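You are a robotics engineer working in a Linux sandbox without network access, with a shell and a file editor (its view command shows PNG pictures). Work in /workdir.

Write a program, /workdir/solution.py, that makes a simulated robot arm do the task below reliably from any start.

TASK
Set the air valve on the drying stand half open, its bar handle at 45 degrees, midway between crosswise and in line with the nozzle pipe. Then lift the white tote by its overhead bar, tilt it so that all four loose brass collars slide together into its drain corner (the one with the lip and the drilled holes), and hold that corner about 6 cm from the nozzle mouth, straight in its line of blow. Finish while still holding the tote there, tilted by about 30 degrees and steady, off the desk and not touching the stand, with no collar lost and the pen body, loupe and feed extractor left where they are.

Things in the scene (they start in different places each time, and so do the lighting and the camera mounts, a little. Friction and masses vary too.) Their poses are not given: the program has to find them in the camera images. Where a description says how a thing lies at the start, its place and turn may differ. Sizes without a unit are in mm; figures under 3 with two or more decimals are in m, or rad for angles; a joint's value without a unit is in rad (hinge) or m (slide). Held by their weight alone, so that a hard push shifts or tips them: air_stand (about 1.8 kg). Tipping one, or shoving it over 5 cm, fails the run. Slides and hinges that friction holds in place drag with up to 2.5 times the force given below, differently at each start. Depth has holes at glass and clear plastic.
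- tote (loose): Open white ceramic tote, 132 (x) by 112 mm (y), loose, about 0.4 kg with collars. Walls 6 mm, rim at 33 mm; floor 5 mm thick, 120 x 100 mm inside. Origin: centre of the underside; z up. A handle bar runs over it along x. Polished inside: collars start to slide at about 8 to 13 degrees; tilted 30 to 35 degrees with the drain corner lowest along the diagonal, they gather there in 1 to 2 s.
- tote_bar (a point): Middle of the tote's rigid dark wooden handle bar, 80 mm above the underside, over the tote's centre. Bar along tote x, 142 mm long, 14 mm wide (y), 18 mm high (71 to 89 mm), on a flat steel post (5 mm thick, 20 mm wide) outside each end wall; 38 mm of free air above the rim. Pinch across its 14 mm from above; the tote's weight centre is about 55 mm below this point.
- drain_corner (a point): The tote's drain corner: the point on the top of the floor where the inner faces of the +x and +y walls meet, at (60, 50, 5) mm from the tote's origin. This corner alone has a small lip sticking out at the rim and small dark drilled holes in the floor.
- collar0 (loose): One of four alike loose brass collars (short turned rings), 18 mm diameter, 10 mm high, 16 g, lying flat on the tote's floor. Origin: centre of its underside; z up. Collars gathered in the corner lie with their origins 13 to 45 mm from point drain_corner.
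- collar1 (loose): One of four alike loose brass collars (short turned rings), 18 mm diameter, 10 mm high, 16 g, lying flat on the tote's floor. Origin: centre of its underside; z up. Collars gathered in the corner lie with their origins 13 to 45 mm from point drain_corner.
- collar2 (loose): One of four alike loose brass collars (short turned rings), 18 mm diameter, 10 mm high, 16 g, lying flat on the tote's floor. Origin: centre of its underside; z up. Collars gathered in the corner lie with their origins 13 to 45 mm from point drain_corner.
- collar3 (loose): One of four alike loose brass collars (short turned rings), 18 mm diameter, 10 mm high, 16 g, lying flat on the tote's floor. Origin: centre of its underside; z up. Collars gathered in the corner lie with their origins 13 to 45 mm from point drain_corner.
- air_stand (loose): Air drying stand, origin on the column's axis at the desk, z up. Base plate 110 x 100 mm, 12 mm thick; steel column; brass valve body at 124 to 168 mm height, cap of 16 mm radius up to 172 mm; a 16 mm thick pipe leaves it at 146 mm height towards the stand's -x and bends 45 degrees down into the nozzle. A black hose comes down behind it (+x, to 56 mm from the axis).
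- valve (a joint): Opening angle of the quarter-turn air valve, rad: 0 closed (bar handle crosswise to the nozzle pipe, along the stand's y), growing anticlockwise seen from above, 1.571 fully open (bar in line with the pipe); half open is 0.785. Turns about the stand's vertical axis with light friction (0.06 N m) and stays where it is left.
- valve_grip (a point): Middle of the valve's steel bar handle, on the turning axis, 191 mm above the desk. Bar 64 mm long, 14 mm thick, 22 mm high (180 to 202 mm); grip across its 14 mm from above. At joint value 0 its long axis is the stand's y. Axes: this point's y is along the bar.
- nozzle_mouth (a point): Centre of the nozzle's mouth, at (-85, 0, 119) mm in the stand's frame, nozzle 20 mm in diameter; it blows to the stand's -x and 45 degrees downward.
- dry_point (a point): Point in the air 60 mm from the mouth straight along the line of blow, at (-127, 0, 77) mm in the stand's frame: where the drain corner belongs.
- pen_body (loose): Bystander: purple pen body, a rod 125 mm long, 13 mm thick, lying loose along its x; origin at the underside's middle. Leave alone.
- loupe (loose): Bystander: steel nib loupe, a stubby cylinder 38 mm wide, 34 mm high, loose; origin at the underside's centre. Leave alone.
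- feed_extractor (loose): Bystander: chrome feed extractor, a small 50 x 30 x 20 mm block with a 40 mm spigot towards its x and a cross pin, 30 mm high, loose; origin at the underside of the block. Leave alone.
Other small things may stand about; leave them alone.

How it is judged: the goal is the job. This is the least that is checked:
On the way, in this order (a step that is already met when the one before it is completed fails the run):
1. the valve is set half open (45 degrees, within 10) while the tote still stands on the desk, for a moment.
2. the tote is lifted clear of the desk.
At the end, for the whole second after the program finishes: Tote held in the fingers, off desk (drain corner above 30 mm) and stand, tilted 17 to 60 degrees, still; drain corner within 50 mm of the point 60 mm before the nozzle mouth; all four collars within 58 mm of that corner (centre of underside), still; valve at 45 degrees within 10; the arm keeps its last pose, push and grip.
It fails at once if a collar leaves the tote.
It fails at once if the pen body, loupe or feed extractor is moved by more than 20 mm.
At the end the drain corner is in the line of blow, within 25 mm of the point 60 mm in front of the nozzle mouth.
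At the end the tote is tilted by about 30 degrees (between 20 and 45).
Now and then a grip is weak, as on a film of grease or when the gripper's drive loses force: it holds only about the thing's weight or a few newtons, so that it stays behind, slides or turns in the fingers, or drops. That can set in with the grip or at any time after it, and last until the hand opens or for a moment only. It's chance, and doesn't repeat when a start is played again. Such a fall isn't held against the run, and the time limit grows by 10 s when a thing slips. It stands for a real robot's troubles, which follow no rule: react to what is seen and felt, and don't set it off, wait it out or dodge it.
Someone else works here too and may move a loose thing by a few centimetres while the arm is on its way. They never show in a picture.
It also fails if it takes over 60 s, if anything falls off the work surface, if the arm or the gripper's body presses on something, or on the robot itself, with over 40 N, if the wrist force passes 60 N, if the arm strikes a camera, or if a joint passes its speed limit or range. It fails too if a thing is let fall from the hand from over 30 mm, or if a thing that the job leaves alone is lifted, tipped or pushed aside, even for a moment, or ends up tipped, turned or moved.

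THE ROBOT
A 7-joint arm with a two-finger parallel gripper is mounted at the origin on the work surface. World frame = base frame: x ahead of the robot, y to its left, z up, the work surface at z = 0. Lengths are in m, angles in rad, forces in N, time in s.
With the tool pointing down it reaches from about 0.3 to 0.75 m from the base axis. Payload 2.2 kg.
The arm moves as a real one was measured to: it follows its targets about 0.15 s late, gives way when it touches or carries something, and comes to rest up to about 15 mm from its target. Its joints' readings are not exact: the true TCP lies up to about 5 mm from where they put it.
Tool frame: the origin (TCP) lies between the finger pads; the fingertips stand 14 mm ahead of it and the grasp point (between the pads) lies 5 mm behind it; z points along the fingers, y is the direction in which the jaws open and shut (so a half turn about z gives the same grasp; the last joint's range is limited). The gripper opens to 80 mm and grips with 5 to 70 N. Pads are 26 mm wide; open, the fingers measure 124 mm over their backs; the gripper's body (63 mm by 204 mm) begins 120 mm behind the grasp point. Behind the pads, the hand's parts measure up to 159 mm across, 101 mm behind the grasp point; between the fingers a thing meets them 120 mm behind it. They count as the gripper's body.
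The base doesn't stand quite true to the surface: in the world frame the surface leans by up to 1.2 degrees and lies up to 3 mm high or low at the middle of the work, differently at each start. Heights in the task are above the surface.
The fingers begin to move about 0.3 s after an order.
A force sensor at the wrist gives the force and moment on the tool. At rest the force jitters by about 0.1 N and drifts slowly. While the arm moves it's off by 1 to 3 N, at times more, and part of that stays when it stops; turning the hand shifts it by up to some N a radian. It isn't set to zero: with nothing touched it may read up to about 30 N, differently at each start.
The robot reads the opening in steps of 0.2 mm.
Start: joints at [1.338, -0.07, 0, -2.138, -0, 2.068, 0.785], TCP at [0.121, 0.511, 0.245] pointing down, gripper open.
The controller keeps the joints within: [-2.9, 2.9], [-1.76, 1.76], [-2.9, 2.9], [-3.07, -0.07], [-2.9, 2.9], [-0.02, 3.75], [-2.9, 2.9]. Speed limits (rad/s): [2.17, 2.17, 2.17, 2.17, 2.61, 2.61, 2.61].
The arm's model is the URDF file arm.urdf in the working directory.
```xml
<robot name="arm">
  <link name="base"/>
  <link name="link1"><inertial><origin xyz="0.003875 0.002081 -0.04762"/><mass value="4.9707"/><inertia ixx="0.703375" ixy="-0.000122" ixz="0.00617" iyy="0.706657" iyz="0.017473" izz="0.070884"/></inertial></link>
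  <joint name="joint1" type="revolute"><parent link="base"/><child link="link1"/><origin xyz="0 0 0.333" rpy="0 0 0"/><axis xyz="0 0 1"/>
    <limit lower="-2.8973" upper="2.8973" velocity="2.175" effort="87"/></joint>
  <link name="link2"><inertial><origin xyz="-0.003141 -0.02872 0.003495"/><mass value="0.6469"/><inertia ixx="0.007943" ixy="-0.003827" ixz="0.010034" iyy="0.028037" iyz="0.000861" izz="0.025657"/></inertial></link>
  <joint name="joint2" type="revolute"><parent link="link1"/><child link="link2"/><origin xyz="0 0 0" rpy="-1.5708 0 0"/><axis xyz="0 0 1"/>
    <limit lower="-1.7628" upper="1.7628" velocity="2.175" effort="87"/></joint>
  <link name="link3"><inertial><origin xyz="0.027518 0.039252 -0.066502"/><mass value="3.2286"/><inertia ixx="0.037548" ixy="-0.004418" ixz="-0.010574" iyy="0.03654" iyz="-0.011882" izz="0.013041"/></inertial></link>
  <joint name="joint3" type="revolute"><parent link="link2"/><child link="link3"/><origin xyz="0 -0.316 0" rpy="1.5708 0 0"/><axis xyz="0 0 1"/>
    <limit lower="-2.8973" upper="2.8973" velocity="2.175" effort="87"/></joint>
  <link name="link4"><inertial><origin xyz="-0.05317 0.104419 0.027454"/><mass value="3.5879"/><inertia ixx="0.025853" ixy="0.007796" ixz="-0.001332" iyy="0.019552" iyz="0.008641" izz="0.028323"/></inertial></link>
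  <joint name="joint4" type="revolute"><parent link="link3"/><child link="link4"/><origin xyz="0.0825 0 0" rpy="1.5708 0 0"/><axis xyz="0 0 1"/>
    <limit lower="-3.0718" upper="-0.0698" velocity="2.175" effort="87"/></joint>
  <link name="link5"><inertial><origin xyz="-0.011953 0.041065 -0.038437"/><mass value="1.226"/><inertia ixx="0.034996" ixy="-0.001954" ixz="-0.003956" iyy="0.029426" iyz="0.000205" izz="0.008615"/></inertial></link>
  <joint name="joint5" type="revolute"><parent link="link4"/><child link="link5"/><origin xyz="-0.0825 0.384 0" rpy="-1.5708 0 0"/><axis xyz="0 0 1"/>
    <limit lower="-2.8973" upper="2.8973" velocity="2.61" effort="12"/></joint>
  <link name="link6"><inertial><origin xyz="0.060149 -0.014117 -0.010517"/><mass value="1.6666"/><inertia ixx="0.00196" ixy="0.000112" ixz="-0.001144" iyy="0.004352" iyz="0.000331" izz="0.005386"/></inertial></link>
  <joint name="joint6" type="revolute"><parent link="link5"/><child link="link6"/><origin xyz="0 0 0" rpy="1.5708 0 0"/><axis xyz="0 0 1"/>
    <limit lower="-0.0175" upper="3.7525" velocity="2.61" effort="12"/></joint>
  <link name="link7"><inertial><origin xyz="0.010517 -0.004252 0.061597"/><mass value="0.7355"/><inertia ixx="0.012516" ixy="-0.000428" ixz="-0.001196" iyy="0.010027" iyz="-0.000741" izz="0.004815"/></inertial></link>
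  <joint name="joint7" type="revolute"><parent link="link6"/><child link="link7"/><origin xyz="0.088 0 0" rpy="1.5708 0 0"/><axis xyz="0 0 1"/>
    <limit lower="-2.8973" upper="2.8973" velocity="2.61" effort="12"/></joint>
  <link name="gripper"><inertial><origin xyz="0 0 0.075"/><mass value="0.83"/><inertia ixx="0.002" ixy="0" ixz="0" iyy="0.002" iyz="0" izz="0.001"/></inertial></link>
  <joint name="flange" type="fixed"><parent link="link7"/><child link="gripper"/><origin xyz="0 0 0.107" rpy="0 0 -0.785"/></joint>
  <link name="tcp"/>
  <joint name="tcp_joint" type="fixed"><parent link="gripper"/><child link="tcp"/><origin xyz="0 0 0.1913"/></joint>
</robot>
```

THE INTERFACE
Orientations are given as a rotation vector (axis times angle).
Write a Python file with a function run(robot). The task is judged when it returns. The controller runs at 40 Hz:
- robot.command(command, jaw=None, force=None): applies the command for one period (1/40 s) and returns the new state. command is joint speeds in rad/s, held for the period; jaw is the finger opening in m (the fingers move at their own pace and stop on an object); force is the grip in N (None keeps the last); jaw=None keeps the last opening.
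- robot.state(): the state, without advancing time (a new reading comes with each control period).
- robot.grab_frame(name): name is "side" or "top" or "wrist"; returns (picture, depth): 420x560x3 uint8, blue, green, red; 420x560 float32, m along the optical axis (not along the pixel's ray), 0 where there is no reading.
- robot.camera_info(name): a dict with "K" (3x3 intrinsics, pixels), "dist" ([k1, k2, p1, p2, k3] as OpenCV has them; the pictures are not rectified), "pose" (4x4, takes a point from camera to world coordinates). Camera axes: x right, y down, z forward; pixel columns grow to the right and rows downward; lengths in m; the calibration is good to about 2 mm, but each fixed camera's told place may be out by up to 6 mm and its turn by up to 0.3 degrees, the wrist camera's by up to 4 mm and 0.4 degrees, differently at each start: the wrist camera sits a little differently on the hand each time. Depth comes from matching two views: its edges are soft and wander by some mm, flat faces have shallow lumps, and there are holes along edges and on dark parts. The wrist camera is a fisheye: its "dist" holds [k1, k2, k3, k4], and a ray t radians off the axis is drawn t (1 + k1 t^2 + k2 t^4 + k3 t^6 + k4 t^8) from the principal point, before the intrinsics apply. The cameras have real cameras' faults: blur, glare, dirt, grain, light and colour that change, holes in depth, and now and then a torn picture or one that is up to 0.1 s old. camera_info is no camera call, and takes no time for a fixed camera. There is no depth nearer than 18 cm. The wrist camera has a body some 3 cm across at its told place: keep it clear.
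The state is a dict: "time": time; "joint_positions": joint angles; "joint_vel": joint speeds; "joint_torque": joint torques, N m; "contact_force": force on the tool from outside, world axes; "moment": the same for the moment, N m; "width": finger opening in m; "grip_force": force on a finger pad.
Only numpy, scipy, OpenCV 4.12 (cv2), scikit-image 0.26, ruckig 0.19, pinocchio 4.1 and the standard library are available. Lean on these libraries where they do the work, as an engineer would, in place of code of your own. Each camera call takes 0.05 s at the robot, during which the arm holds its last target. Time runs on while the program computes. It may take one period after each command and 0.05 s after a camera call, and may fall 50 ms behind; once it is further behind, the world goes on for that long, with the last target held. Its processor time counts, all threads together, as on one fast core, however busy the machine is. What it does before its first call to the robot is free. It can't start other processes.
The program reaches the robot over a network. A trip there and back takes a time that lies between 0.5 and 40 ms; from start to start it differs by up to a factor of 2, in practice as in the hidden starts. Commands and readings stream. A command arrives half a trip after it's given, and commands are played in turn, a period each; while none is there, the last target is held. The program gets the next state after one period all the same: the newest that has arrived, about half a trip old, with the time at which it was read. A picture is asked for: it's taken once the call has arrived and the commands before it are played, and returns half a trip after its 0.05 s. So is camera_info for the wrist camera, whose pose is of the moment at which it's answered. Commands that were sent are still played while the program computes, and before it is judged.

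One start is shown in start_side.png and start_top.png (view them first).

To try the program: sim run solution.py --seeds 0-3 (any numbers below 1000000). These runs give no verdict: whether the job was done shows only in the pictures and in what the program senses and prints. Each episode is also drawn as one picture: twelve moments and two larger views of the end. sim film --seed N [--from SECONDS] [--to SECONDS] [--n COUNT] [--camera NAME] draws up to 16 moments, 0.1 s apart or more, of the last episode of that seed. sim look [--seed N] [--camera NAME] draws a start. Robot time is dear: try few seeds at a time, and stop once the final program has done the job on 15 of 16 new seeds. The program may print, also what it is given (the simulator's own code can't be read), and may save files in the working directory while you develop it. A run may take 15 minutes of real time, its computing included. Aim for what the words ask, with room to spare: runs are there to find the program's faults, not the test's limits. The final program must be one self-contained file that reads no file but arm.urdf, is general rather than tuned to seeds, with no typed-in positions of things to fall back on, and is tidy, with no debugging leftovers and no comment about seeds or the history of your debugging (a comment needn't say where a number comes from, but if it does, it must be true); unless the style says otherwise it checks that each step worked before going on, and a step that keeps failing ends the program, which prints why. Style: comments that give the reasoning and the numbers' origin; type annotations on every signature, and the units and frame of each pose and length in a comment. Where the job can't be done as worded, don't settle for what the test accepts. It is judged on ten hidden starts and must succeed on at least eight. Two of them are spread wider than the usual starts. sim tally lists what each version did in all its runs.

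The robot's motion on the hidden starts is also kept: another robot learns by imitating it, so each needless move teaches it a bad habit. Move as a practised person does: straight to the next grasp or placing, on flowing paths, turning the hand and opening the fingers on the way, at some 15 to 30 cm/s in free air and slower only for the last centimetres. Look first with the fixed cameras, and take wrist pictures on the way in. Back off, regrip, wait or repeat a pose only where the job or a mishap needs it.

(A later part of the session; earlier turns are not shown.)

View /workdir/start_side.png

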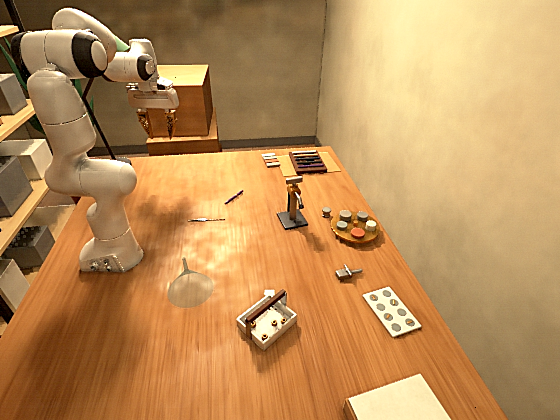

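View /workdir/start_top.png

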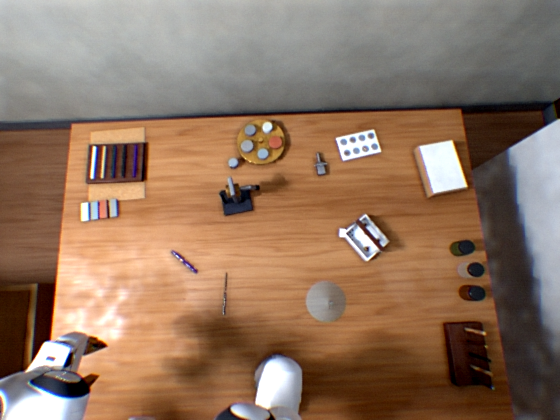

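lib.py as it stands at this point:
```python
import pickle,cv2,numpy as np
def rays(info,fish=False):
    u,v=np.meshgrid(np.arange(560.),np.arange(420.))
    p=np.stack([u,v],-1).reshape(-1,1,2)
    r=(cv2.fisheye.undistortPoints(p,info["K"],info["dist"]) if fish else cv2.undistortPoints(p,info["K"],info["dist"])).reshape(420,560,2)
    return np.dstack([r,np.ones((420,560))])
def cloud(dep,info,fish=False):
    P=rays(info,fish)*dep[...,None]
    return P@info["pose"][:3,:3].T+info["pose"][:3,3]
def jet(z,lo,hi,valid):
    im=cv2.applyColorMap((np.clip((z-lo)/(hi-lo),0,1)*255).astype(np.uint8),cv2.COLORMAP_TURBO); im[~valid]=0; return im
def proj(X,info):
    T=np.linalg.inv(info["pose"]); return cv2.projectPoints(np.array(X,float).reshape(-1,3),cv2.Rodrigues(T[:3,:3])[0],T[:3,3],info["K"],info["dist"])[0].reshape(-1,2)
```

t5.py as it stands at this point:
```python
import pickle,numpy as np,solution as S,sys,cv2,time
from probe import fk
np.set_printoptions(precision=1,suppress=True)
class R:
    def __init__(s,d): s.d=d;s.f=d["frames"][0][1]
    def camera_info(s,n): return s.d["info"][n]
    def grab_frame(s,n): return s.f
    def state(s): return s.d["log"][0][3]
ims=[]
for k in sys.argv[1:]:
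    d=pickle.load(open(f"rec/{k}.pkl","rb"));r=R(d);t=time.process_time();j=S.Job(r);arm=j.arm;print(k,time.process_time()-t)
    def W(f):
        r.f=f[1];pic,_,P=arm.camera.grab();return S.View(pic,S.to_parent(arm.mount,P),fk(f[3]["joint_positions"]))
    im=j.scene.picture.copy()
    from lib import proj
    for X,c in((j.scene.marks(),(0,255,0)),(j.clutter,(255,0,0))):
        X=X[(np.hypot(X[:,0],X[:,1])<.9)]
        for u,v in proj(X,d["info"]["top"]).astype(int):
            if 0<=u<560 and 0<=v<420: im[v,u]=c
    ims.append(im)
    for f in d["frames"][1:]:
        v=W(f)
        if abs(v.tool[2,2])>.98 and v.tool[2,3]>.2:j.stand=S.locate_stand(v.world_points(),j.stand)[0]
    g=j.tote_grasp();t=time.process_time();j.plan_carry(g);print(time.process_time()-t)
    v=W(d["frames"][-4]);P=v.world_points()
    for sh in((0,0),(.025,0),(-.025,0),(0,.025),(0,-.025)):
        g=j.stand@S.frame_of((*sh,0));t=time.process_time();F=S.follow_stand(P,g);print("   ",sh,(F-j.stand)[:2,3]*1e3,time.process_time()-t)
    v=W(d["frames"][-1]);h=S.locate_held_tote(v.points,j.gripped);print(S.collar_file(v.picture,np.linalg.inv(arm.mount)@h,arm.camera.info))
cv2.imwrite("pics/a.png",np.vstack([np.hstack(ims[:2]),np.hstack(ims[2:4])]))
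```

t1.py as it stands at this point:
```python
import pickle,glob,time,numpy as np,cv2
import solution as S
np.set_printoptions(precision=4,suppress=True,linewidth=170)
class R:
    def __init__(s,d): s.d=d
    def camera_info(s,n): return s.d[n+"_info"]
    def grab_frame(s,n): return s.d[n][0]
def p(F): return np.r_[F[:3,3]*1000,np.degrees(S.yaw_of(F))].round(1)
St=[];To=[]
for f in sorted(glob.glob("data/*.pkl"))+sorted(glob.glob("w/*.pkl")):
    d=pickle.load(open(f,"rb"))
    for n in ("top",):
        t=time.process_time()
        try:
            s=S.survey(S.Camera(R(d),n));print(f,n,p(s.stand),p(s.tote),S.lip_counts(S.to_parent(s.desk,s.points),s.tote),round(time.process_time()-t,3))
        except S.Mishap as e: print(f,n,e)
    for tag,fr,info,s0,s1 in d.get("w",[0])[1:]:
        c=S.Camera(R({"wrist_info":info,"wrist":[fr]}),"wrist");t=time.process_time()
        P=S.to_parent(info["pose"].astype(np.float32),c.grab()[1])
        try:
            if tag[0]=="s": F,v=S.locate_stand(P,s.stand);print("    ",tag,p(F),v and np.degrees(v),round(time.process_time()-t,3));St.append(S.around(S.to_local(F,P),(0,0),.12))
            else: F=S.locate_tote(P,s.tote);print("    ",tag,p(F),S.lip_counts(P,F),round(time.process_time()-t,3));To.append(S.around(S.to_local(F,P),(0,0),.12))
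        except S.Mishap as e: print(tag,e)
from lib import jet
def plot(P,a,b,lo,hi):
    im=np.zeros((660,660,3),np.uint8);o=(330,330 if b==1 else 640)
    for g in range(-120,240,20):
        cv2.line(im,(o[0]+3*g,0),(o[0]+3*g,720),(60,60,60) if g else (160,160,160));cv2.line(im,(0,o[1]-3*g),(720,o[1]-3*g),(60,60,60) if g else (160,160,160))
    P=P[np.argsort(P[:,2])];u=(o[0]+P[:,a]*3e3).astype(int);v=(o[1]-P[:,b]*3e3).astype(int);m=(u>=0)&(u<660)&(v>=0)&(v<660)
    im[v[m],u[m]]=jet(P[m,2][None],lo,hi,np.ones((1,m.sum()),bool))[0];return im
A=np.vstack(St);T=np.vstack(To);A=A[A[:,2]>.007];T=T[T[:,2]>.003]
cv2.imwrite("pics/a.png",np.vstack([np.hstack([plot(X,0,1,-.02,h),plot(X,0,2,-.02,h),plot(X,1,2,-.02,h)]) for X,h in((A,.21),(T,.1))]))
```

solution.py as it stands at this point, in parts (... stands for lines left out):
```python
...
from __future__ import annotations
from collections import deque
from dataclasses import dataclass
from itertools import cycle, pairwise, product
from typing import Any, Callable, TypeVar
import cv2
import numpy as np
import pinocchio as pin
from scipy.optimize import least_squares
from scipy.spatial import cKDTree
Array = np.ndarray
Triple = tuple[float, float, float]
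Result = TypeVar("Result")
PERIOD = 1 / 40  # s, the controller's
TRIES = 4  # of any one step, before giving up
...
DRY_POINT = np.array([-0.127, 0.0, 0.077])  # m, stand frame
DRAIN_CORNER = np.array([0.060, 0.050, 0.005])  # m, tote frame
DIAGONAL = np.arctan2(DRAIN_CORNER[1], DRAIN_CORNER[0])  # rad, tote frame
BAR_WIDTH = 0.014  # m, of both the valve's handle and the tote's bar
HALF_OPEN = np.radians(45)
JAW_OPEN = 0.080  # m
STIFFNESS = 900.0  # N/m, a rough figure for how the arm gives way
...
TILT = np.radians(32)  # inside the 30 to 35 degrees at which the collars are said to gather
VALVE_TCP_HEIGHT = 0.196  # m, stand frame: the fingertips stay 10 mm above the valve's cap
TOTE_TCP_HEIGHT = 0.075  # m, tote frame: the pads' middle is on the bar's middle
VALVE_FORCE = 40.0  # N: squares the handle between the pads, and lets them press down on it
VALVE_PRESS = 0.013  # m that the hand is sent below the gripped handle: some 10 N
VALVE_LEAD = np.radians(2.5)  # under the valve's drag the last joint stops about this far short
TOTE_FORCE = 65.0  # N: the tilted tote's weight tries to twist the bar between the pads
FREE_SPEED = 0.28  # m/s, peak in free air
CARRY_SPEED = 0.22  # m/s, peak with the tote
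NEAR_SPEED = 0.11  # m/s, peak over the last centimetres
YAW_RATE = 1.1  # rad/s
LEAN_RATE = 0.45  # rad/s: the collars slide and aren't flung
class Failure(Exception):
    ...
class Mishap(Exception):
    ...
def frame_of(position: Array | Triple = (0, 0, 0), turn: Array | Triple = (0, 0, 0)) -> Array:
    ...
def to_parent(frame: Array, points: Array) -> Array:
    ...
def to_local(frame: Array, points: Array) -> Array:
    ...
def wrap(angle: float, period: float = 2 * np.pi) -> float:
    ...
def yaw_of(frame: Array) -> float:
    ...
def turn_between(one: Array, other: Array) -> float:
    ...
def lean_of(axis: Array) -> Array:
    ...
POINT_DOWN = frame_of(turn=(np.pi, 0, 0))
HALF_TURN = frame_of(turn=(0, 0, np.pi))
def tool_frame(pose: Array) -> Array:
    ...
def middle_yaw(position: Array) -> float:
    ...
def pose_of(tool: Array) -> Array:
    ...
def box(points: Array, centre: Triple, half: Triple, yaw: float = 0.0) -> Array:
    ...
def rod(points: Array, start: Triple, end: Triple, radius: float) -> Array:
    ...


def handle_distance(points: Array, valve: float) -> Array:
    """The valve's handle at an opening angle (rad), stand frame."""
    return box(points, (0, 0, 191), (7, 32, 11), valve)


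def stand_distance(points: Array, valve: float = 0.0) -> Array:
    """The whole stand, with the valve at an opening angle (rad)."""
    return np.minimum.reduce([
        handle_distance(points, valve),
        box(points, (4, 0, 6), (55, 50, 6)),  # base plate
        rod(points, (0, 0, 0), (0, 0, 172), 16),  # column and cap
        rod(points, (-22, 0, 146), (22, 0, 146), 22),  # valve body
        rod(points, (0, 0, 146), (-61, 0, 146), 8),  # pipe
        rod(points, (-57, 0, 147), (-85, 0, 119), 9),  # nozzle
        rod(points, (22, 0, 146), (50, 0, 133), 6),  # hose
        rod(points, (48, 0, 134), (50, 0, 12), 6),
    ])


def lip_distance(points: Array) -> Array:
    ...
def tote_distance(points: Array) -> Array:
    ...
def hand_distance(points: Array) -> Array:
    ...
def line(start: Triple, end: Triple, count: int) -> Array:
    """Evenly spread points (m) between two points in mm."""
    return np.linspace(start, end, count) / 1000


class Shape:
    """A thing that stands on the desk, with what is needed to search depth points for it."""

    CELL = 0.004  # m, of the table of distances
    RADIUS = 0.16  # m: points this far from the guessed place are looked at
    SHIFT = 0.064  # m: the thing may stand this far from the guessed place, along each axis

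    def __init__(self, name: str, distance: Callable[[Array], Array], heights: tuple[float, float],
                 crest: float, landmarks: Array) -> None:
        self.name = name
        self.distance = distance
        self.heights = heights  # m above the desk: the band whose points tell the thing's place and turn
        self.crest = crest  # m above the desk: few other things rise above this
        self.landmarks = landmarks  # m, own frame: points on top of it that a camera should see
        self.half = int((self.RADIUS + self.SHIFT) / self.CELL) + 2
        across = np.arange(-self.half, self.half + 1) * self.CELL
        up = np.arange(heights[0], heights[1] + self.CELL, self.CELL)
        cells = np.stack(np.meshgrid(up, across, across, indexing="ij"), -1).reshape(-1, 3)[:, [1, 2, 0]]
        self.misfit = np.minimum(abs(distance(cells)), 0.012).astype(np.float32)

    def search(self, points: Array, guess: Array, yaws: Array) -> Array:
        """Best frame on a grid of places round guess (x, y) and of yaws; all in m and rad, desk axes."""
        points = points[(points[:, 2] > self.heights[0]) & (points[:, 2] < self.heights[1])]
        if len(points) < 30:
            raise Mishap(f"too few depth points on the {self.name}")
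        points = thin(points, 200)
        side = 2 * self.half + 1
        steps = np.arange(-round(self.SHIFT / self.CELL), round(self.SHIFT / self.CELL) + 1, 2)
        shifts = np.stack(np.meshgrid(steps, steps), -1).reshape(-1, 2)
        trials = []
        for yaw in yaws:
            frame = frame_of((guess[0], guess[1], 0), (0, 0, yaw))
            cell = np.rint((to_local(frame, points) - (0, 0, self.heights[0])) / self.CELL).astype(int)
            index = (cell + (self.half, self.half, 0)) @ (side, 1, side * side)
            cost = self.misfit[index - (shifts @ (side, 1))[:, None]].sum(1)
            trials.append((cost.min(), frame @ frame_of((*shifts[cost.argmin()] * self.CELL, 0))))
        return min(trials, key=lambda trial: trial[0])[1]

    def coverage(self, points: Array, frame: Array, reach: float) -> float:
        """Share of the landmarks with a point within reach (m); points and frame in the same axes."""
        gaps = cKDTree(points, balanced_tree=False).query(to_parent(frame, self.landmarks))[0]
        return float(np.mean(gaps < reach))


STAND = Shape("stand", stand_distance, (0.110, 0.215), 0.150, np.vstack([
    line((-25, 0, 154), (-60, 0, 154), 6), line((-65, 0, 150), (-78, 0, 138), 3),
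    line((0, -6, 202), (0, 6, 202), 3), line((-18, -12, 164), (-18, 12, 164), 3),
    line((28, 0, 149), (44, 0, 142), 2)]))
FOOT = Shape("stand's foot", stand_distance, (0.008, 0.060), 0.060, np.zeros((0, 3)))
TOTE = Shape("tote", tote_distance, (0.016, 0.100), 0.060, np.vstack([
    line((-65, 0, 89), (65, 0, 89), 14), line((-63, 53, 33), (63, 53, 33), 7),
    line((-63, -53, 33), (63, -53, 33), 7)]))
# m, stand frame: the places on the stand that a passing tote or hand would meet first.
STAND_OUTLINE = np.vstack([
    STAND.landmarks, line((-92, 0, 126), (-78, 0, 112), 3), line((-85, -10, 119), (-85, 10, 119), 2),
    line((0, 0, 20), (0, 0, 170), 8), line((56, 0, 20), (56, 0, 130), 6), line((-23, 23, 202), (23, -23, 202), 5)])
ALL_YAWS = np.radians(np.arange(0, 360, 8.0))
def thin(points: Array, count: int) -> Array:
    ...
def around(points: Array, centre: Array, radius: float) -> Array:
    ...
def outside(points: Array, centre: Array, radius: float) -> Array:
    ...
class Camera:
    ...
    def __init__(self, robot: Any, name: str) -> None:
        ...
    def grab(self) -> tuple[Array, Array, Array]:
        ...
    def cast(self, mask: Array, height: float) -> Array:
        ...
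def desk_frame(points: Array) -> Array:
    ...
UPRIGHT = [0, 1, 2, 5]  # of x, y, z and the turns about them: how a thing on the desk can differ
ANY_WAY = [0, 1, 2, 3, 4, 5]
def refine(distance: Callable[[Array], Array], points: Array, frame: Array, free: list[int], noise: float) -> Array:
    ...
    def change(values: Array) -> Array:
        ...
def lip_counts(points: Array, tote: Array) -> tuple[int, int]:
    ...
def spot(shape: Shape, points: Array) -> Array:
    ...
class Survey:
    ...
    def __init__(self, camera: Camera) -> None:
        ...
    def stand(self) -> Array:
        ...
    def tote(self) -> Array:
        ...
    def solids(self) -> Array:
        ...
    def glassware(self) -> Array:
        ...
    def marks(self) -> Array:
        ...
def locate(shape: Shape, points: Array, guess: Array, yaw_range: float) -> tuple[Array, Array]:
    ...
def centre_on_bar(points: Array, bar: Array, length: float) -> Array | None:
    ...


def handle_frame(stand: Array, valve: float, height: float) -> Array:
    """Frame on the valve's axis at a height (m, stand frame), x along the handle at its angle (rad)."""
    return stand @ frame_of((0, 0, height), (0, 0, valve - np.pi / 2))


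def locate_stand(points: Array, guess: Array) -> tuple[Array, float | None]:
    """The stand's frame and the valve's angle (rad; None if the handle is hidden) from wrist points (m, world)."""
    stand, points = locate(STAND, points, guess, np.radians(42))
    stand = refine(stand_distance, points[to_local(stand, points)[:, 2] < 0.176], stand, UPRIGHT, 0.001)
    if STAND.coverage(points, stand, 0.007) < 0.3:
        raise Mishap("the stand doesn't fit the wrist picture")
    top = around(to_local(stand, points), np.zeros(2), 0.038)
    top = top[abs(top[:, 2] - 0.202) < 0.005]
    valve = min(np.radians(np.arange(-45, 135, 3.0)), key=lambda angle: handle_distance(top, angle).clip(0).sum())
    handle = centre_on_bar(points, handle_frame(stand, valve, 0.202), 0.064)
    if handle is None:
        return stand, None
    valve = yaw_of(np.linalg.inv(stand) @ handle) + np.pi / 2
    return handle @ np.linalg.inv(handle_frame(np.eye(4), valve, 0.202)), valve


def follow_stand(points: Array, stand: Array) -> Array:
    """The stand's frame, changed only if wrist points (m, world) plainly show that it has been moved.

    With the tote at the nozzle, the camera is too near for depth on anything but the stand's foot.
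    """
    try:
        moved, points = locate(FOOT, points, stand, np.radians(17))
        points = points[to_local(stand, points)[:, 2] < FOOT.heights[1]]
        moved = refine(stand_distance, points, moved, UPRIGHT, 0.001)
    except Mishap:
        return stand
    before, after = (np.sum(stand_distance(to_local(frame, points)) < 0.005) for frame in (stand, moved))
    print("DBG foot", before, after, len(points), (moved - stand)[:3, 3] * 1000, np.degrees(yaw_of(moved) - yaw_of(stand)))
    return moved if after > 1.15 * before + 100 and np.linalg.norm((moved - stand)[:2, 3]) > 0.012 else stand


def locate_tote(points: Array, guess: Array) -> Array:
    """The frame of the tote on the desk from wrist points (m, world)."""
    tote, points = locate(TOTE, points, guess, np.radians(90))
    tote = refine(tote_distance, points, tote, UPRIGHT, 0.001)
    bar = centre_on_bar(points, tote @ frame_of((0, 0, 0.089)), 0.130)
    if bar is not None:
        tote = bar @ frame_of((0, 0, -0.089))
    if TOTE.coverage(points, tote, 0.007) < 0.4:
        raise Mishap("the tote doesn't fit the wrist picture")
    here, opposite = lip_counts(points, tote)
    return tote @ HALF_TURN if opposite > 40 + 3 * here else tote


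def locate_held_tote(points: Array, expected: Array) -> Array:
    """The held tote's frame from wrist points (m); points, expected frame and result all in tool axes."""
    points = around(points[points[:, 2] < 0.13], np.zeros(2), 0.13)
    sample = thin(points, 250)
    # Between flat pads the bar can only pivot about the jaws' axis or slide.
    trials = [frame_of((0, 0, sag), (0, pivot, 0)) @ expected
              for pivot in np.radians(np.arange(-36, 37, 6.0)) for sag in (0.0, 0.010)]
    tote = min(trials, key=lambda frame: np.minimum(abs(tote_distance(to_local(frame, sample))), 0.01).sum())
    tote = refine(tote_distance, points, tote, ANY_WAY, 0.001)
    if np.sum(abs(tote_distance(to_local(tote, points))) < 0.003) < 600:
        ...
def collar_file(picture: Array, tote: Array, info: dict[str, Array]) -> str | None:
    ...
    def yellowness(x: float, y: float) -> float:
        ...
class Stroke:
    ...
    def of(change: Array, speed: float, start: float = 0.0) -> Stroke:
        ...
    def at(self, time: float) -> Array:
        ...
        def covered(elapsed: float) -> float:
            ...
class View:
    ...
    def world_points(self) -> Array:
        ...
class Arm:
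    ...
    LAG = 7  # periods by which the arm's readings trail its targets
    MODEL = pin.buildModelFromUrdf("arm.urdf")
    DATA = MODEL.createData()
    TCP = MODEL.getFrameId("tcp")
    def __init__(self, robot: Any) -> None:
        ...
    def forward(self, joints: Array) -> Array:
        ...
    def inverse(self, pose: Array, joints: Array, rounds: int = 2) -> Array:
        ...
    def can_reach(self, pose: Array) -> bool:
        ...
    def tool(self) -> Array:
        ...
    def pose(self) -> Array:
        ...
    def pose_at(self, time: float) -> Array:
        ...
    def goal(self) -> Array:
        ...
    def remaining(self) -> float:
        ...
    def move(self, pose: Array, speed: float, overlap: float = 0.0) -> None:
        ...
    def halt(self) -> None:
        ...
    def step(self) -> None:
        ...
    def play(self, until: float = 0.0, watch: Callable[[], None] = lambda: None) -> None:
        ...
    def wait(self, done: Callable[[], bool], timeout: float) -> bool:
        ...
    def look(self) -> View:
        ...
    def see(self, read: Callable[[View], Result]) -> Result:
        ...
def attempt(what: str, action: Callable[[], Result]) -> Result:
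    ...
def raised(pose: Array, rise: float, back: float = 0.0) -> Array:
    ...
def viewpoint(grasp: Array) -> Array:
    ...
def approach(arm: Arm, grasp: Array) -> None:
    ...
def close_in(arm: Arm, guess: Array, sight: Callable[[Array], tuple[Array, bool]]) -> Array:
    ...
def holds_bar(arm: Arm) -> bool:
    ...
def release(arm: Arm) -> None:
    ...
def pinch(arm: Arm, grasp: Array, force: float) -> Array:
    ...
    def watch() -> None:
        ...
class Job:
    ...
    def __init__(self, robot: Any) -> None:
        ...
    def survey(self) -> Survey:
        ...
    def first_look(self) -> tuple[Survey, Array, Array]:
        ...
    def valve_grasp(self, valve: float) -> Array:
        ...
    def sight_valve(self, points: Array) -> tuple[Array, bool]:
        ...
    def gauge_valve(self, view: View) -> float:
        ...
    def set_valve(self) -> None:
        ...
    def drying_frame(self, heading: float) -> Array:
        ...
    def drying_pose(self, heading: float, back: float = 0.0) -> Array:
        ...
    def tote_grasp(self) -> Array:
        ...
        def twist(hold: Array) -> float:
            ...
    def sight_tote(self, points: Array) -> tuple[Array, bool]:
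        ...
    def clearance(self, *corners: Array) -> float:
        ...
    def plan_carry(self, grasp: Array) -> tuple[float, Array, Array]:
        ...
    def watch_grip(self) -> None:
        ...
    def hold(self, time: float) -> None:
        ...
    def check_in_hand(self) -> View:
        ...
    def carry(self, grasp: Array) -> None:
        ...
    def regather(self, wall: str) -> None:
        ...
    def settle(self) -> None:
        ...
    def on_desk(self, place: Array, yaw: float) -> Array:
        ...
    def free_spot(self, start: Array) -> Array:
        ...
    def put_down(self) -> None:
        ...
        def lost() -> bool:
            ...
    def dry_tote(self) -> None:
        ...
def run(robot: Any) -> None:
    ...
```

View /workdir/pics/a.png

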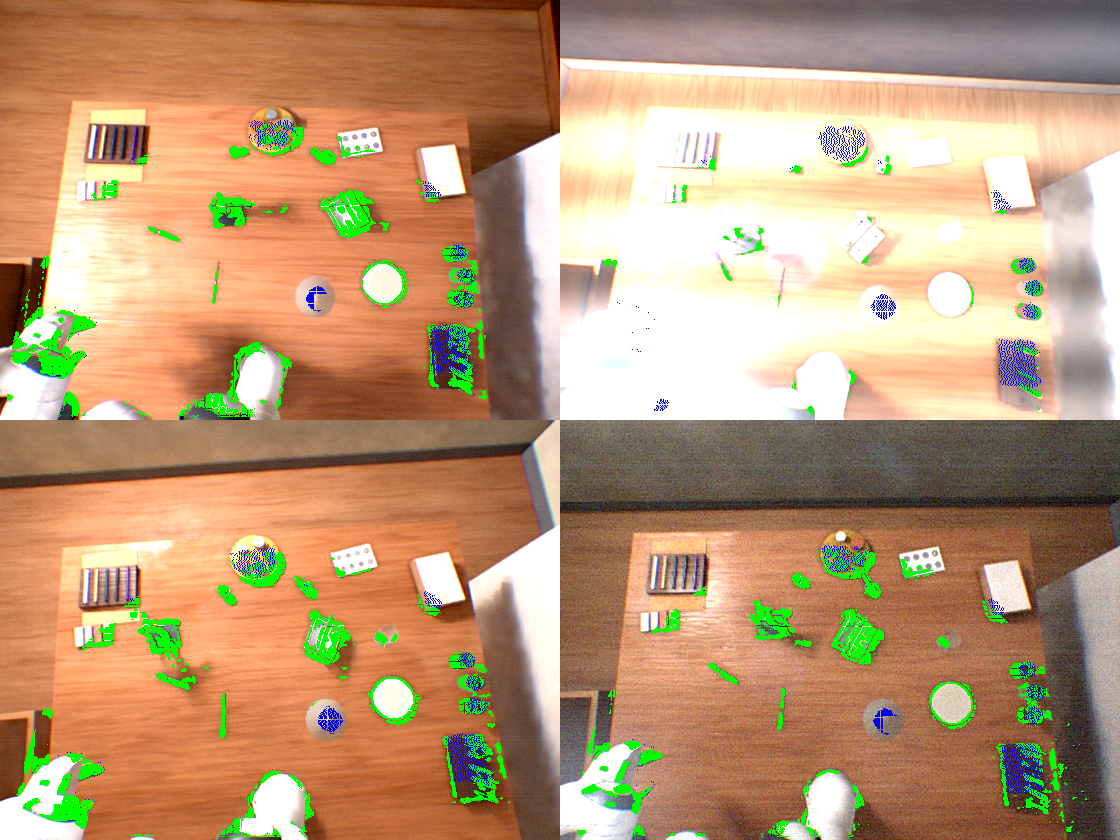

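```bash
cd /workdir; cat > t6.py <<'E'
exec(open("t5.py").read().split("ims=[]")[0])
np.set_printoptions(precision=3)
from lib import jet,cloud
ims=[]
for k in sys.argv[1:]:
    d=pickle.load(open(f"rec/{k}.pkl","rb"));r=R(d);j=S.Job(r);arm=j.arm
    def W(f):
        r.f=f[1];pic,_,P=arm.camera.grab();return S.View(pic,S.to_parent(arm.mount,P),fk((f[2]["joint_positions"]+f[3]["joint_positions"])/2))
    for f in d["frames"][1:]:
        v=W(f)
        if abs(v.tool[2,2])>.98 and v.tool[2,3]>.2:j.stand=S.locate_stand(v.world_points(),j.stand)[0]
        D=S.desk_frame(S.around(v.world_points(),j.stand[:3,3],.25 if v.tool[2,3]>.15 else 1));print(k,v.tool[:3,3],"desk z at stand",-S.to_local(D,np.r_[j.stand[:2,3],0])[2].round(4),D[:3,2])
    j.tote_grasp();ob=np.vstack([S.to_parent(j.stand,S.STAND_OUTLINE),j.clutter]);L=S.to_local(S.tool_frame(j.drying_pose(0)),ob)
    for D in(S.hand_distance(L),S.tote_distance(S.to_local(j.held,L))):print(D.min(),ob[D.argmin()],S.to_local(j.stand,ob[D.argmin()]))
    T=v.tool@arm.mount;i=dict(arm.camera.info,pose=T);im=v.picture.copy()
    X=np.array([(-85,0,119),(-59,0,146),(0,0,146),(59,50,12),(59,-50,12),(-51,50,12),(-51,-50,12)])/1e3
    for u in cv2.fisheye.projectPoints(S.to_local(T,S.to_parent(j.stand,X))[None],np.zeros(3),np.zeros(3),i["K"],i["dist"])[0][0]: cv2.circle(im,tuple(u.astype(int)),3,(0,255,0))
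    ims.append(np.vstack([im,jet(cloud(f[1][1],i,True)[...,2],-.03,.03,f[1][1]>0)]))
cv2.imwrite("pics/a.png",np.hstack(ims))
E
python t6.py e265f 39e71 7ca07
```

View /workdir/pics/a.png

```text
e265f [0.526 0.124 0.255] desk z at stand 0.0022 [ 0.017 -0.009  1.   ]
e265f [0.549 0.128 0.233] desk z at stand 0.0037 [ 0.017 -0.008  1.   ]
e265f [0.53  0.122 0.246] desk z at stand 0.0027 [ 0.017 -0.008  1.   ]
e265f [0.55  0.126 0.231] desk z at stand 0.0038 [ 0.018 -0.007  1.   ]
e265f [ 0.523 -0.316  0.123] desk z at stand 0.004 [ 0.017 -0.009  1.   ]
e265f [ 0.572 -0.058  0.172] desk z at stand 0.0019 [0.029 0.002 1.   ]
e265f [ 0.57  -0.018  0.179] desk z at stand 0.003 [ 0.029 -0.001  1.   ]
e265f [ 0.569 -0.017  0.178] desk z at stand 0.003 [ 0.029 -0.002  1.   ]
e265f [ 0.569 -0.017  0.178] desk z at stand 0.0029 [ 0.029 -0.001  1.   ]
0.03751953384070335 [0.522 0.11  0.206] [-0.023  0.023  0.202]
0.027902102857083017 [0.555 0.061 0.115] [-0.078  0.     0.112]
39e71 [0.421 0.308 0.247] desk z at stand -0.0069 [-0.008  0.014  1.   ]
39e71 [0.459 0.31  0.223] desk z at stand -0.0062 [-0.011  0.013  1.   ]
39e71 [ 0.449 -0.093  0.125] desk z at stand -0.0083 [-0.003  0.011  1.   ]
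39e71 [0.499 0.123 0.171] desk z at stand -0.0064 [-0.001  0.018  1.   ]
39e71 [0.495 0.167 0.17 ] desk z at stand -0.0051 [-0.001  0.017  1.   ]
39e71 [0.494 0.167 0.17 ] desk z at stand -0.0053 [-0.001  0.018  1.   ]
39e71 [0.494 0.168 0.17 ] desk z at stand -0.0051 [-0.     0.016  1.   ]
0.040283209584074255 [0.462 0.283 0.196] [-0.023  0.023  0.202]
0.02738376509991937 [0.521 0.272 0.107] [-0.078 -0.     0.112]
7ca07 [0.58  0.383 0.245] desk z at stand -0.0014 [-0.014  0.008  1.   ]
7ca07 [0.597 0.38  0.233] desk z at stand -0.0014 [-0.014  0.008  1.   ]
7ca07 [0.575 0.372 0.244] desk z at stand -0.0019 [-0.014  0.008  1.   ]
7ca07 [0.602 0.379 0.229] desk z at stand -0.0004 [-0.012  0.01   1.   ]
7ca07 [ 0.508 -0.195  0.122] desk z at stand 0.0007 [-0.013  0.007  1.   ]
7ca07 [0.651 0.197 0.174] desk z at stand -0.0009 [-0.002  0.014  1.   ]
7ca07 [0.652 0.244 0.176] desk z at stand -0.0001 [-0.001  0.013  1.   ]
7ca07 [0.651 0.244 0.177] desk z at stand -0.0001 [-0.002  0.013  1.   ]
7ca07 [0.65  0.244 0.176] desk z at stand -0.0001 [-0.001  0.013  1.   ]
0.039374209879259686 [0.582 0.354 0.202] [-0.023  0.023  0.202]
0.027427232399488792 [0.63  0.317 0.113] [-0.078  0.     0.112]
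```

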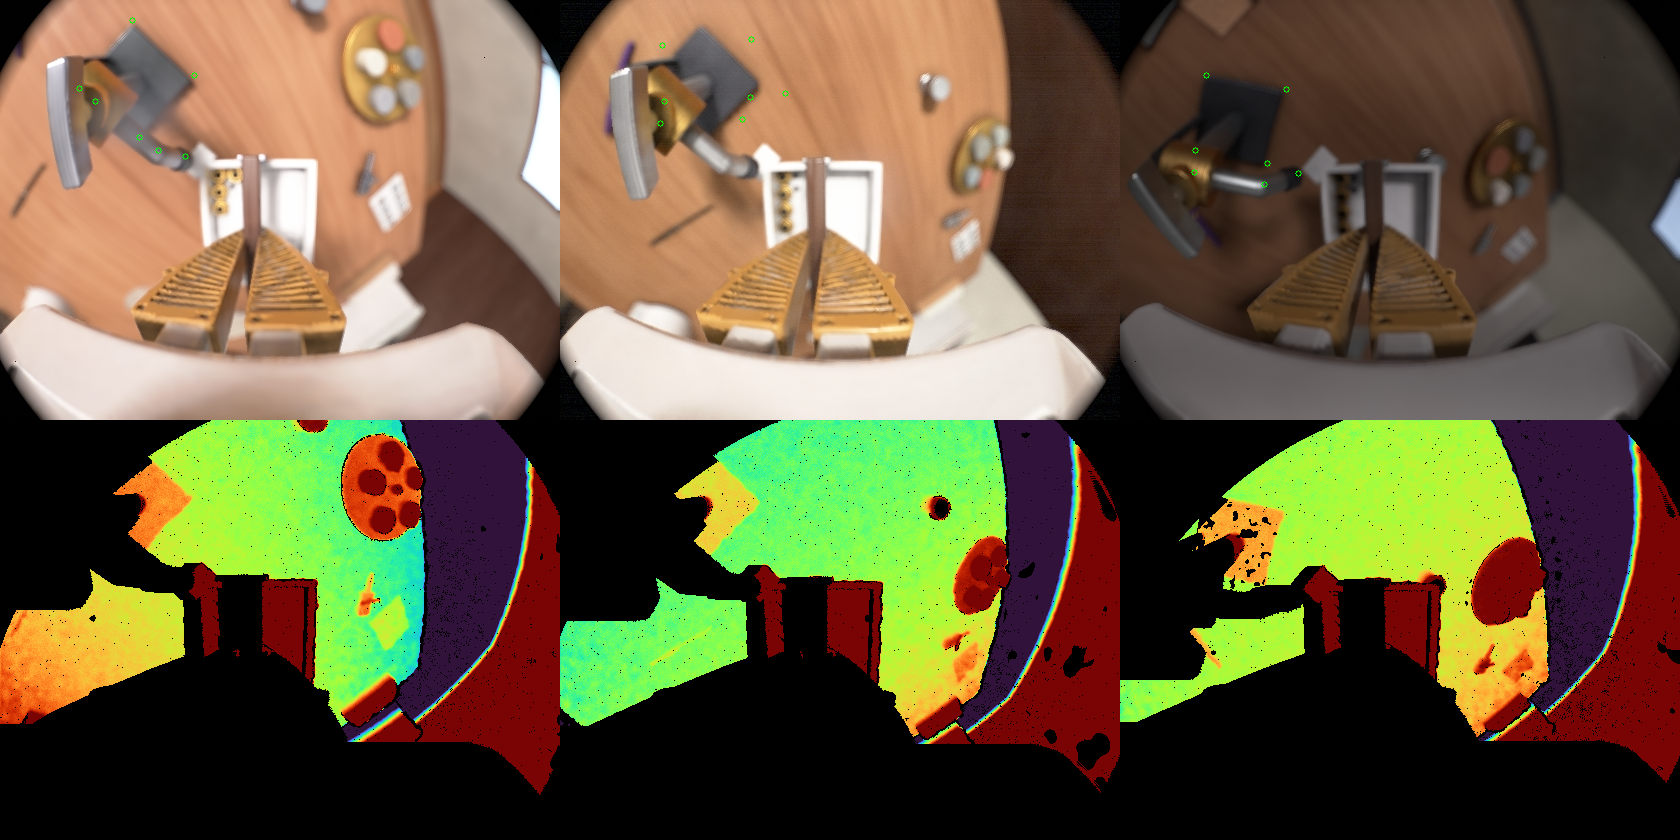

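```bash
cd /workdir; cat > ed.py <<'E'
s=open("solution.py").read()
def rep(a,b):
    global s
    assert s.count(a)==1,(s.count(a),a);s=s.replace(a,b)
def between(a,b,new):
    global s
    i=s.index(a);j=s.index(b,i) if b else len(s);s=s[:i]+new+s[j:]
def save(): open("solution.py","w").write(s)
E
python - <<'E'
exec(open("ed.py").read())
rep('''def stand_distance(points: Array, valve: float = 0.0) -> Array:
    """The whole stand, with the valve at an opening angle (rad)."""
    return np.minimum.reduce([
        handle_distance(points, valve),
        box(points, (4, 0, 6), (55, 50, 6)),  # base plate
''','''def plate_distance(points: Array) -> Array:
    """The stand's base plate."""
    return box(points, (4, 0, 6), (55, 50, 6))


def stand_distance(points: Array) -> Array:
    """The stand. Its handle is a disc here, so that the valve's angle can't be mistaken for the stand's."""
    return np.minimum.reduce([
        plate_distance(points),
        rod(points, (0, 0, 180), (0, 0, 202), 32),  # the handle's sweep
''')
rep('FOOT = Shape("stand\'s foot", stand_distance, (0.008, 0.060), 0.060, np.zeros((0, 3)))\n','')
between("def follow_stand(","def locate_tote(",'''def follow_stand(points: Array, stand: Array) -> Array:
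    """The stand's frame, changed only if wrist points (m, world) plainly show that it has been moved.

    With the tote at the nozzle, the camera is too near for depth on anything but the base plate. Its
    outline is slid about until it best parts the points at its height from those on the bare desk.
    """
    points = around(points, stand[:3, 3], 0.2)
    try:
        points = around(points, stand[:3, 3], 0.12), desk_frame(points)
    except Mishap:
        return stand
    points, desk = points
    points = thin(points[to_local(desk, points)[:, 2] < 0.018], 500)
    on_plate = to_local(desk, points)[:, 2] > 0.006
    steps = np.arange(-0.048, 0.049, 0.004)

    def errors(yaw: float) -> Array:
        """Points on the wrong side of the outline at a yaw (rad), for each shift along x and y."""
        x, y, _ = to_local(stand @ frame_of(turn=(0, 0, yaw)), points).T
        within_x, within_y = abs(x - 0.004 - steps[:, None]) < 0.055, abs(y - steps[:, None]) < 0.050
        return on_plate.sum() + (within_x * np.where(on_plate, -1.0, 1.0)) @ within_y.T

    yaws = np.radians(np.arange(-20, 21, 2.5))
    table = np.array([errors(yaw) for yaw in yaws])
    turn, i, j = np.unravel_index(table.argmin(), table.shape)
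    middle = len(steps) // 2
    unmoved = table[len(yaws) // 2 - 1:len(yaws) // 2 + 2, middle - 2:middle + 3, middle - 2:middle + 3].min()
    print("DBG foot", unmoved, table.min(), on_plate.sum(), steps[[i, j]] * 1000, np.degrees(yaws[turn]))
    if unmoved < 2 * table.min() + 12:  # 8 mm and 2.5 degrees are within this view's error
        return stand
    return stand @ frame_of(turn=(0, 0, yaws[turn])) @ frame_of((steps[i], steps[j], 0))


''')
rep('''    points = around(points, stand[:3, 3], 0.2)
    try:
        points = around(points, stand[:3, 3], 0.12), desk_frame(points)
    except Mishap:
        return stand
    points, desk = points
''','''    try:
        desk = desk_frame(around(points, stand[:3, 3], 0.25))
    except Mishap:
        return stand
    points = around(points, stand[:3, 3], 0.12)
''')
rep('''def locate_stand(points: Array, guess: Array) -> tuple[Array, float | None]:
    """The stand's frame and the valve's angle (rad; None if the handle is hidden) from wrist points (m, world)."""
    stand, points = locate(STAND, points, guess, np.radians(42))''','''def locate_stand(points: Array, guess: Array) -> tuple[Array, float | None]:
    """The stand's frame and the valve's angle (rad; None if the handle is hidden) from wrist points (m, world)."""
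    stand, points = locate(STAND, points, guess, np.radians(34))''')
save()
E
sed -i 's/fk(f\[3\]\["joint_positions"\])/fk(.7*f[2]["joint_positions"]+.3*f[3]["joint_positions"])/; s/j.stand=S.locate_stand(v.world_points(),j.stand)\[0\]/j.stand,va=S.locate_stand(v.world_points(),j.stand);print("  st",j.stand[:3,3]*1e3,np.degrees(S.yaw_of(j.stand)),va and np.degrees(va))/' t5.py
OMP_NUM_THREADS=1 python t5.py e265f 39e71 7ca07 27a28
cat > t1.py <<'E'
import pickle,glob,time,numpy as np,cv2
import solution as S
np.set_printoptions(precision=4,suppress=True,linewidth=170)
class R:
    def __init__(s,d): s.d=d
    def camera_info(s,n): return s.d[n+"_info"]
    def grab_frame(s,n): return s.d[n][0]
def p(F): return np.r_[F[:3,3]*1000,np.degrees(S.yaw_of(F))].round(1)
for f in sorted(glob.glob("data/*.pkl"))+sorted(glob.glob("w/*.pkl")):
    d=pickle.load(open(f,"rb"))
    for n in ("top","side"):
        try:
            s=S.Survey(S.Camera(R(d),n));print(f,n,p(s.stand()),p(s.tote()))
        except S.Mishap as e: print(f,n,e)
E
python t1.py
```

```text
e265f 0.30966017200000007
  st [540.1 138.8   3.5] 96.93130886752124 11.212300098666569
  st [537.7 138.9   0.7] 101.16495336376322 38.97554928113031
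  st [537.7 139.4   2.4] 101.39238690709576 38.21260604075503
  st [536.9 139.2   0.7] 101.87655289172345 44.508681311472564
DBG plan 0.027902009802957033 0.0 0.07 0.04
0.006154508999999919
DBG foot 1.0 1.0 116 [-4.  4.] -5.0
    (0, 0) [0. 0.] 0.011620339000000257
DBG foot 58.0 1.0 154 [-28.   4.] -2.5
    (0.025, 0) [-4.5 -3.8] 0.011021599000000215
DBG foot 19.0 1.0 85 [24.  4.] 0.0
    (-0.025, 0) [-3.7 -1.8] 0.011652430999999908
DBG foot 22.0 0.0 117 [ -4. -20.] 0.0
    (0, 0.025) [-4.1 -4.9] 0.012540608999999758
DBG foot 42.0 2.0 111 [-4. 28.] -5.0
    (0, -0.025) [-2.9 -2.2] 0.012025562999999906
None
39e71 0.2628381719999999
  st [453.3 312.7  -5.5] 105.15851757155195 7.772883138531935
  st [455.8 310.4  -9.4] 105.00180088264459 46.00445916274838
DBG plan 0.027413562619558334 0.0 0.07 0.04
0.0060275650000001235
DBG foot 1.0 1.0 116 [0. 4.] 0.0
    (0, 0) [0. 0.] 0.012040717999999728
DBG foot 55.0 2.0 165 [-24.   4.] 0.0
    (0.025, 0) [-4.1 -0.1] 0.011728621999999689
DBG foot 27.0 0.0 88 [24.  4.] 0.0
    (-0.025, 0) [-3.6 -2. ] 0.01349842799999923
DBG foot 23.0 0.0 116 [  0. -20.] -2.5
    (0, 0.025) [-4.6 -2.1] 0.015948343000000698
DBG foot 39.0 0.0 119 [-4. 28.] -5.0
    (0, -0.025) [-2.7 -2.3] 0.01325109800000046
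y
7ca07 0.42805142899999993
  st [595.8 381.    0.6] 100.34713200138515 2.0498883903190976
  st [592.9 385.1  -4.6] 115.92975329566897 26.878652781798262
  st [592.7 385.4  -1.7] 115.3728784362443 26.739779706033428
  st [593.6 385.   -3.6] 119.51603208729811 40.75459862281175
DBG plan 0.009807463938760762 0.0 0.07 0.04
DBG plan 0.005356455161949299 0.0 0.07 0.09
DBG plan 0.007768353869181993 0.0 0.115 0.04
DBG plan 0.007177886398798796 0.0 0.115 0.09
DBG plan 0.005896027464981421 0.0 0.16 0.04
DBG plan 0.008999317635648292 0.0 0.16 0.09
DBG plan 0.009526909512374206 0.0 0.04 0.04
DBG plan 0.00414216767071632 0.0 0.04 0.09
DBG plan 0.011017159221033855 -0.4363323129985824 0.07 0.04
DBG plan 0.0060883138219984 -0.4363323129985824 0.07 0.09
DBG plan 0.01025173772724417 -0.4363323129985824 0.115 0.04
DBG plan 0.0060883138219984 -0.4363323129985824 0.115 0.09
DBG plan 0.009486316233454492 -0.4363323129985824 0.16 0.04
DBG plan 0.0060883138219984 -0.4363323129985824 0.16 0.09
DBG plan 0.011527440216893637 -0.4363323129985824 0.04 0.04
DBG plan 0.006004689178276723 -0.4363323129985824 0.04 0.09
DBG plan 0.009393951687489932 0.4363323129985824 0.07 0.04
DBG plan 0.0012689568139182005 0.4363323129985824 0.07 0.09
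DBG plan 0.007388237975070867 0.4363323129985824 0.115 0.04
DBG plan 0.0037260131718602645 0.4363323129985824 0.115 0.09
DBG plan 0.007124085582476127 0.4363323129985824 0.16 0.04
DBG plan 0.006183069529802328 0.4363323129985824 0.16 0.09
DBG plan 0.011054191255422173 0.4363323129985824 0.04 0.04
DBG plan -0.00036908075804317547 0.4363323129985824 0.04 0.09
DBG plan 0.012132509847995404 0.8726646259971648 0.07 0.04
0.11956317099999936
DBG foot 4.0 4.0 98 [0. 4.] 0.0
    (0, 0) [0. 0.] 0.012686096999999563
DBG foot 30.0 5.0 126 [-24.   0.] -5.0
    (0.025, 0) [-2.4 -0.1] 0.015163634999999509
DBG foot 28.0 2.0 75 [28.  4.] -5.0
    (-0.025, 0) [-2.9  2.1] 0.01781779599999922
DBG foot 19.0 2.0 91 [  4. -24.] -5.0
    (0, 0.025) [-1.6  1.3] 0.015393167000000041
DBG foot 36.0 2.0 103 [ 0. 28.] 0.0
    (0, -0.025) [-2.6 -1.5] 0.01337726299999975
y
27a28 0.25085532500000074
  st [584.8 185.7   6.6] 97.18786481197986 17.960701746791237
  st [583.5 186.5   4.3] 96.84637886393969 17.00745859078041
  st [585.1 186.5   1.7] 97.5247764624126 41.730434938801196
DBG plan 0.027785176693218623 0.0 0.07 0.04
0.006377617000000058
DBG foot 1.0 1.0 109 [0. 4.] -2.5
    (0, 0) [0. 0.] 0.011618912999999509
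DBG foot 51.0 0.0 153 [-24.   4.] -2.5
    (0.025, 0) [-5.2  0.5] 0.01131335
DBG foot 34.0 1.0 76 [28.  4.] -2.5
    (-0.025, 0) [-3.2  2.8] 0.013413543000000416
DBG foot 13.0 0.0 111 [  0. -20.] 0.0
    (0, 0.025) [-5.  -0.7] 0.012380617999999899
DBG foot 39.0 1.0 102 [ 0. 32.] -2.5
    (0, -0.025) [-7.1  0.5] 0.013342392999999397
y
data/c0.pkl top [519.9 291.2   1.8 123.1] [ 479.5 -314.8   -0.6  -28.9]
data/c0.pkl side [524.  298.5 -10.6 -62.7] [ 480.4 -304.5  -12.   -29.7]
data/c1.pkl top [711.5 102.9   3.   82.3] [ 507.5 -121.7    0.3    5.7]
data/c1.pkl side [707.9 112.7  -3.7  67.8] [ 501.2 -115.8   -5.3    7.4]
data/c2.pkl top [472.3 263.9   4.1  95.4] [ 556.  -250.4   -3.   -54.3]
data/c2.pkl side [474.8 268.8   3.9  99.4] [ 554.6 -241.8   -3.2  -56.4]
data/c3.pkl top [593.7 244.1  -8.3 116.8] [ 568.  -301.6  -10.3   -2.2]
data/c3.pkl side [596.6 224.5  -2.8 113. ] [ 569.  -314.3   -1.    -0.9]
data/c4.pkl top [497.8 252.6   6.7 103.9] [ 596.8 -193.5    1.2   29.1]
data/c4.pkl side [502.2 257.6   3.4 -84.2] [ 592.  -184.    -3.    28.7]
data/c5.pkl top [593.2 377.4   5.5 112.8] [ 477.6 -296.4   -6.5  -56.3]
data/c5.pkl side [589.8 377.8  11.3 117.1] [ 477.8 -295.1   -1.9  -59.3]
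data/c6.pkl top [482.6 264.4  -1.7 120.1] [ 526.2 -131.    -1.9  -11.7]
data/c6.pkl side [486.4 273.5   3.9 121. ] [ 530.5 -124.3    2.3  -13.1]
data/c7.pkl top [604.2 201.3  -5.4  93.8] [ 549.5 -159.5   -3.4  -25.8]
data/c7.pkl side [602.9 194.    4.5 -83.5] [ 548.5 -157.7    5.4  -25.1]
w/444_316.pkl top [447.2 315.7  -3.2 102.3] [ 473.6 -104.5    0.1  -35.7]
w/444_316.pkl side [451.4 325.   -1.3 110.7] [ 479.8 -101.1    0.8  -41.1]
w/540_133.pkl top [544.3 138.9   3.2 104.1] [ 546.8 -301.1   -1.8   28.5]
w/540_133.pkl side [541.7 146.1  10.   97. ] [ 547.3 -292.2    5.    30.4]
w/582_300.pkl top [586.7 307.6   3.6 117.7] [ 562.4 -288.6    4.7  -18.5]
w/582_300.pkl side [592.2 296.3  -2.5 128.1] [ 563.4 -290.4    0.7  -17. ]
w/594_385.pkl top [601.3 391.1  -4.3  99.1] [ 537.  -202.7   -1.5  -23.7]
w/594_385.pkl side [594.5 373.3   2.6 -87.4] [ 529.4 -202.6    7.8  -24.4]
w/599_217.pkl top [605.1 224.7   5.3 102.4] [545.5 -88.5   4.  -31.5]
w/599_217.pkl side [597.2 227.1  -1.7  95.3] [535.  -80.   -2.3 -32.7]
w/650_150.pkl top [661.6 158.8  -5.8 116.6] [ 522.9 -225.6   -1.    30.5]
w/650_150.pkl side [645.2 169.6  -8.7 106.3] [ 509.3 -215.9   -5.3   29.1]
```

```bash
cd /workdir; cat > t7.py <<'E'
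exec(open("t5.py").read().split("ims=[]")[0])
np.set_printoptions(precision=3)
d=pickle.load(open("rec/7ca07.pkl","rb"));j=S.Job(R(d));g=j.tote_grasp();print(j.tote[:3,3])
j.stand=S.frame_of((.5936,.385,-.002),(0,0,np.radians(119.5)))
ob=np.vstack([S.to_parent(j.stand,S.STAND_OUTLINE),j.clutter])
for p in np.linspace(S.raised(g,.07),j.drying_pose(0,.04),20):
    L=S.to_local(S.tool_frame(p),ob);D=np.minimum(S.hand_distance(L),S.tote_distance(S.to_local(j.held,L)))
    if D.min()<.025:print(p,D.min(),ob[D.argmin()])
print(S.around(j.clutter,(.72,.17),.05))
E
python t7.py
```

```text
[ 0.537 -0.203 -0.001]
[ 0.666  0.149  0.171 -0.301  0.359  1.106] 0.00964834911743042 [0.731 0.143 0.032]
[ 0.674  0.17   0.172 -0.32   0.382  1.201] 0.009328366829491378 [0.73  0.148 0.025]
[[0.739 0.139 0.032]
 [0.731 0.143 0.032]
 [0.73  0.148 0.025]]
```

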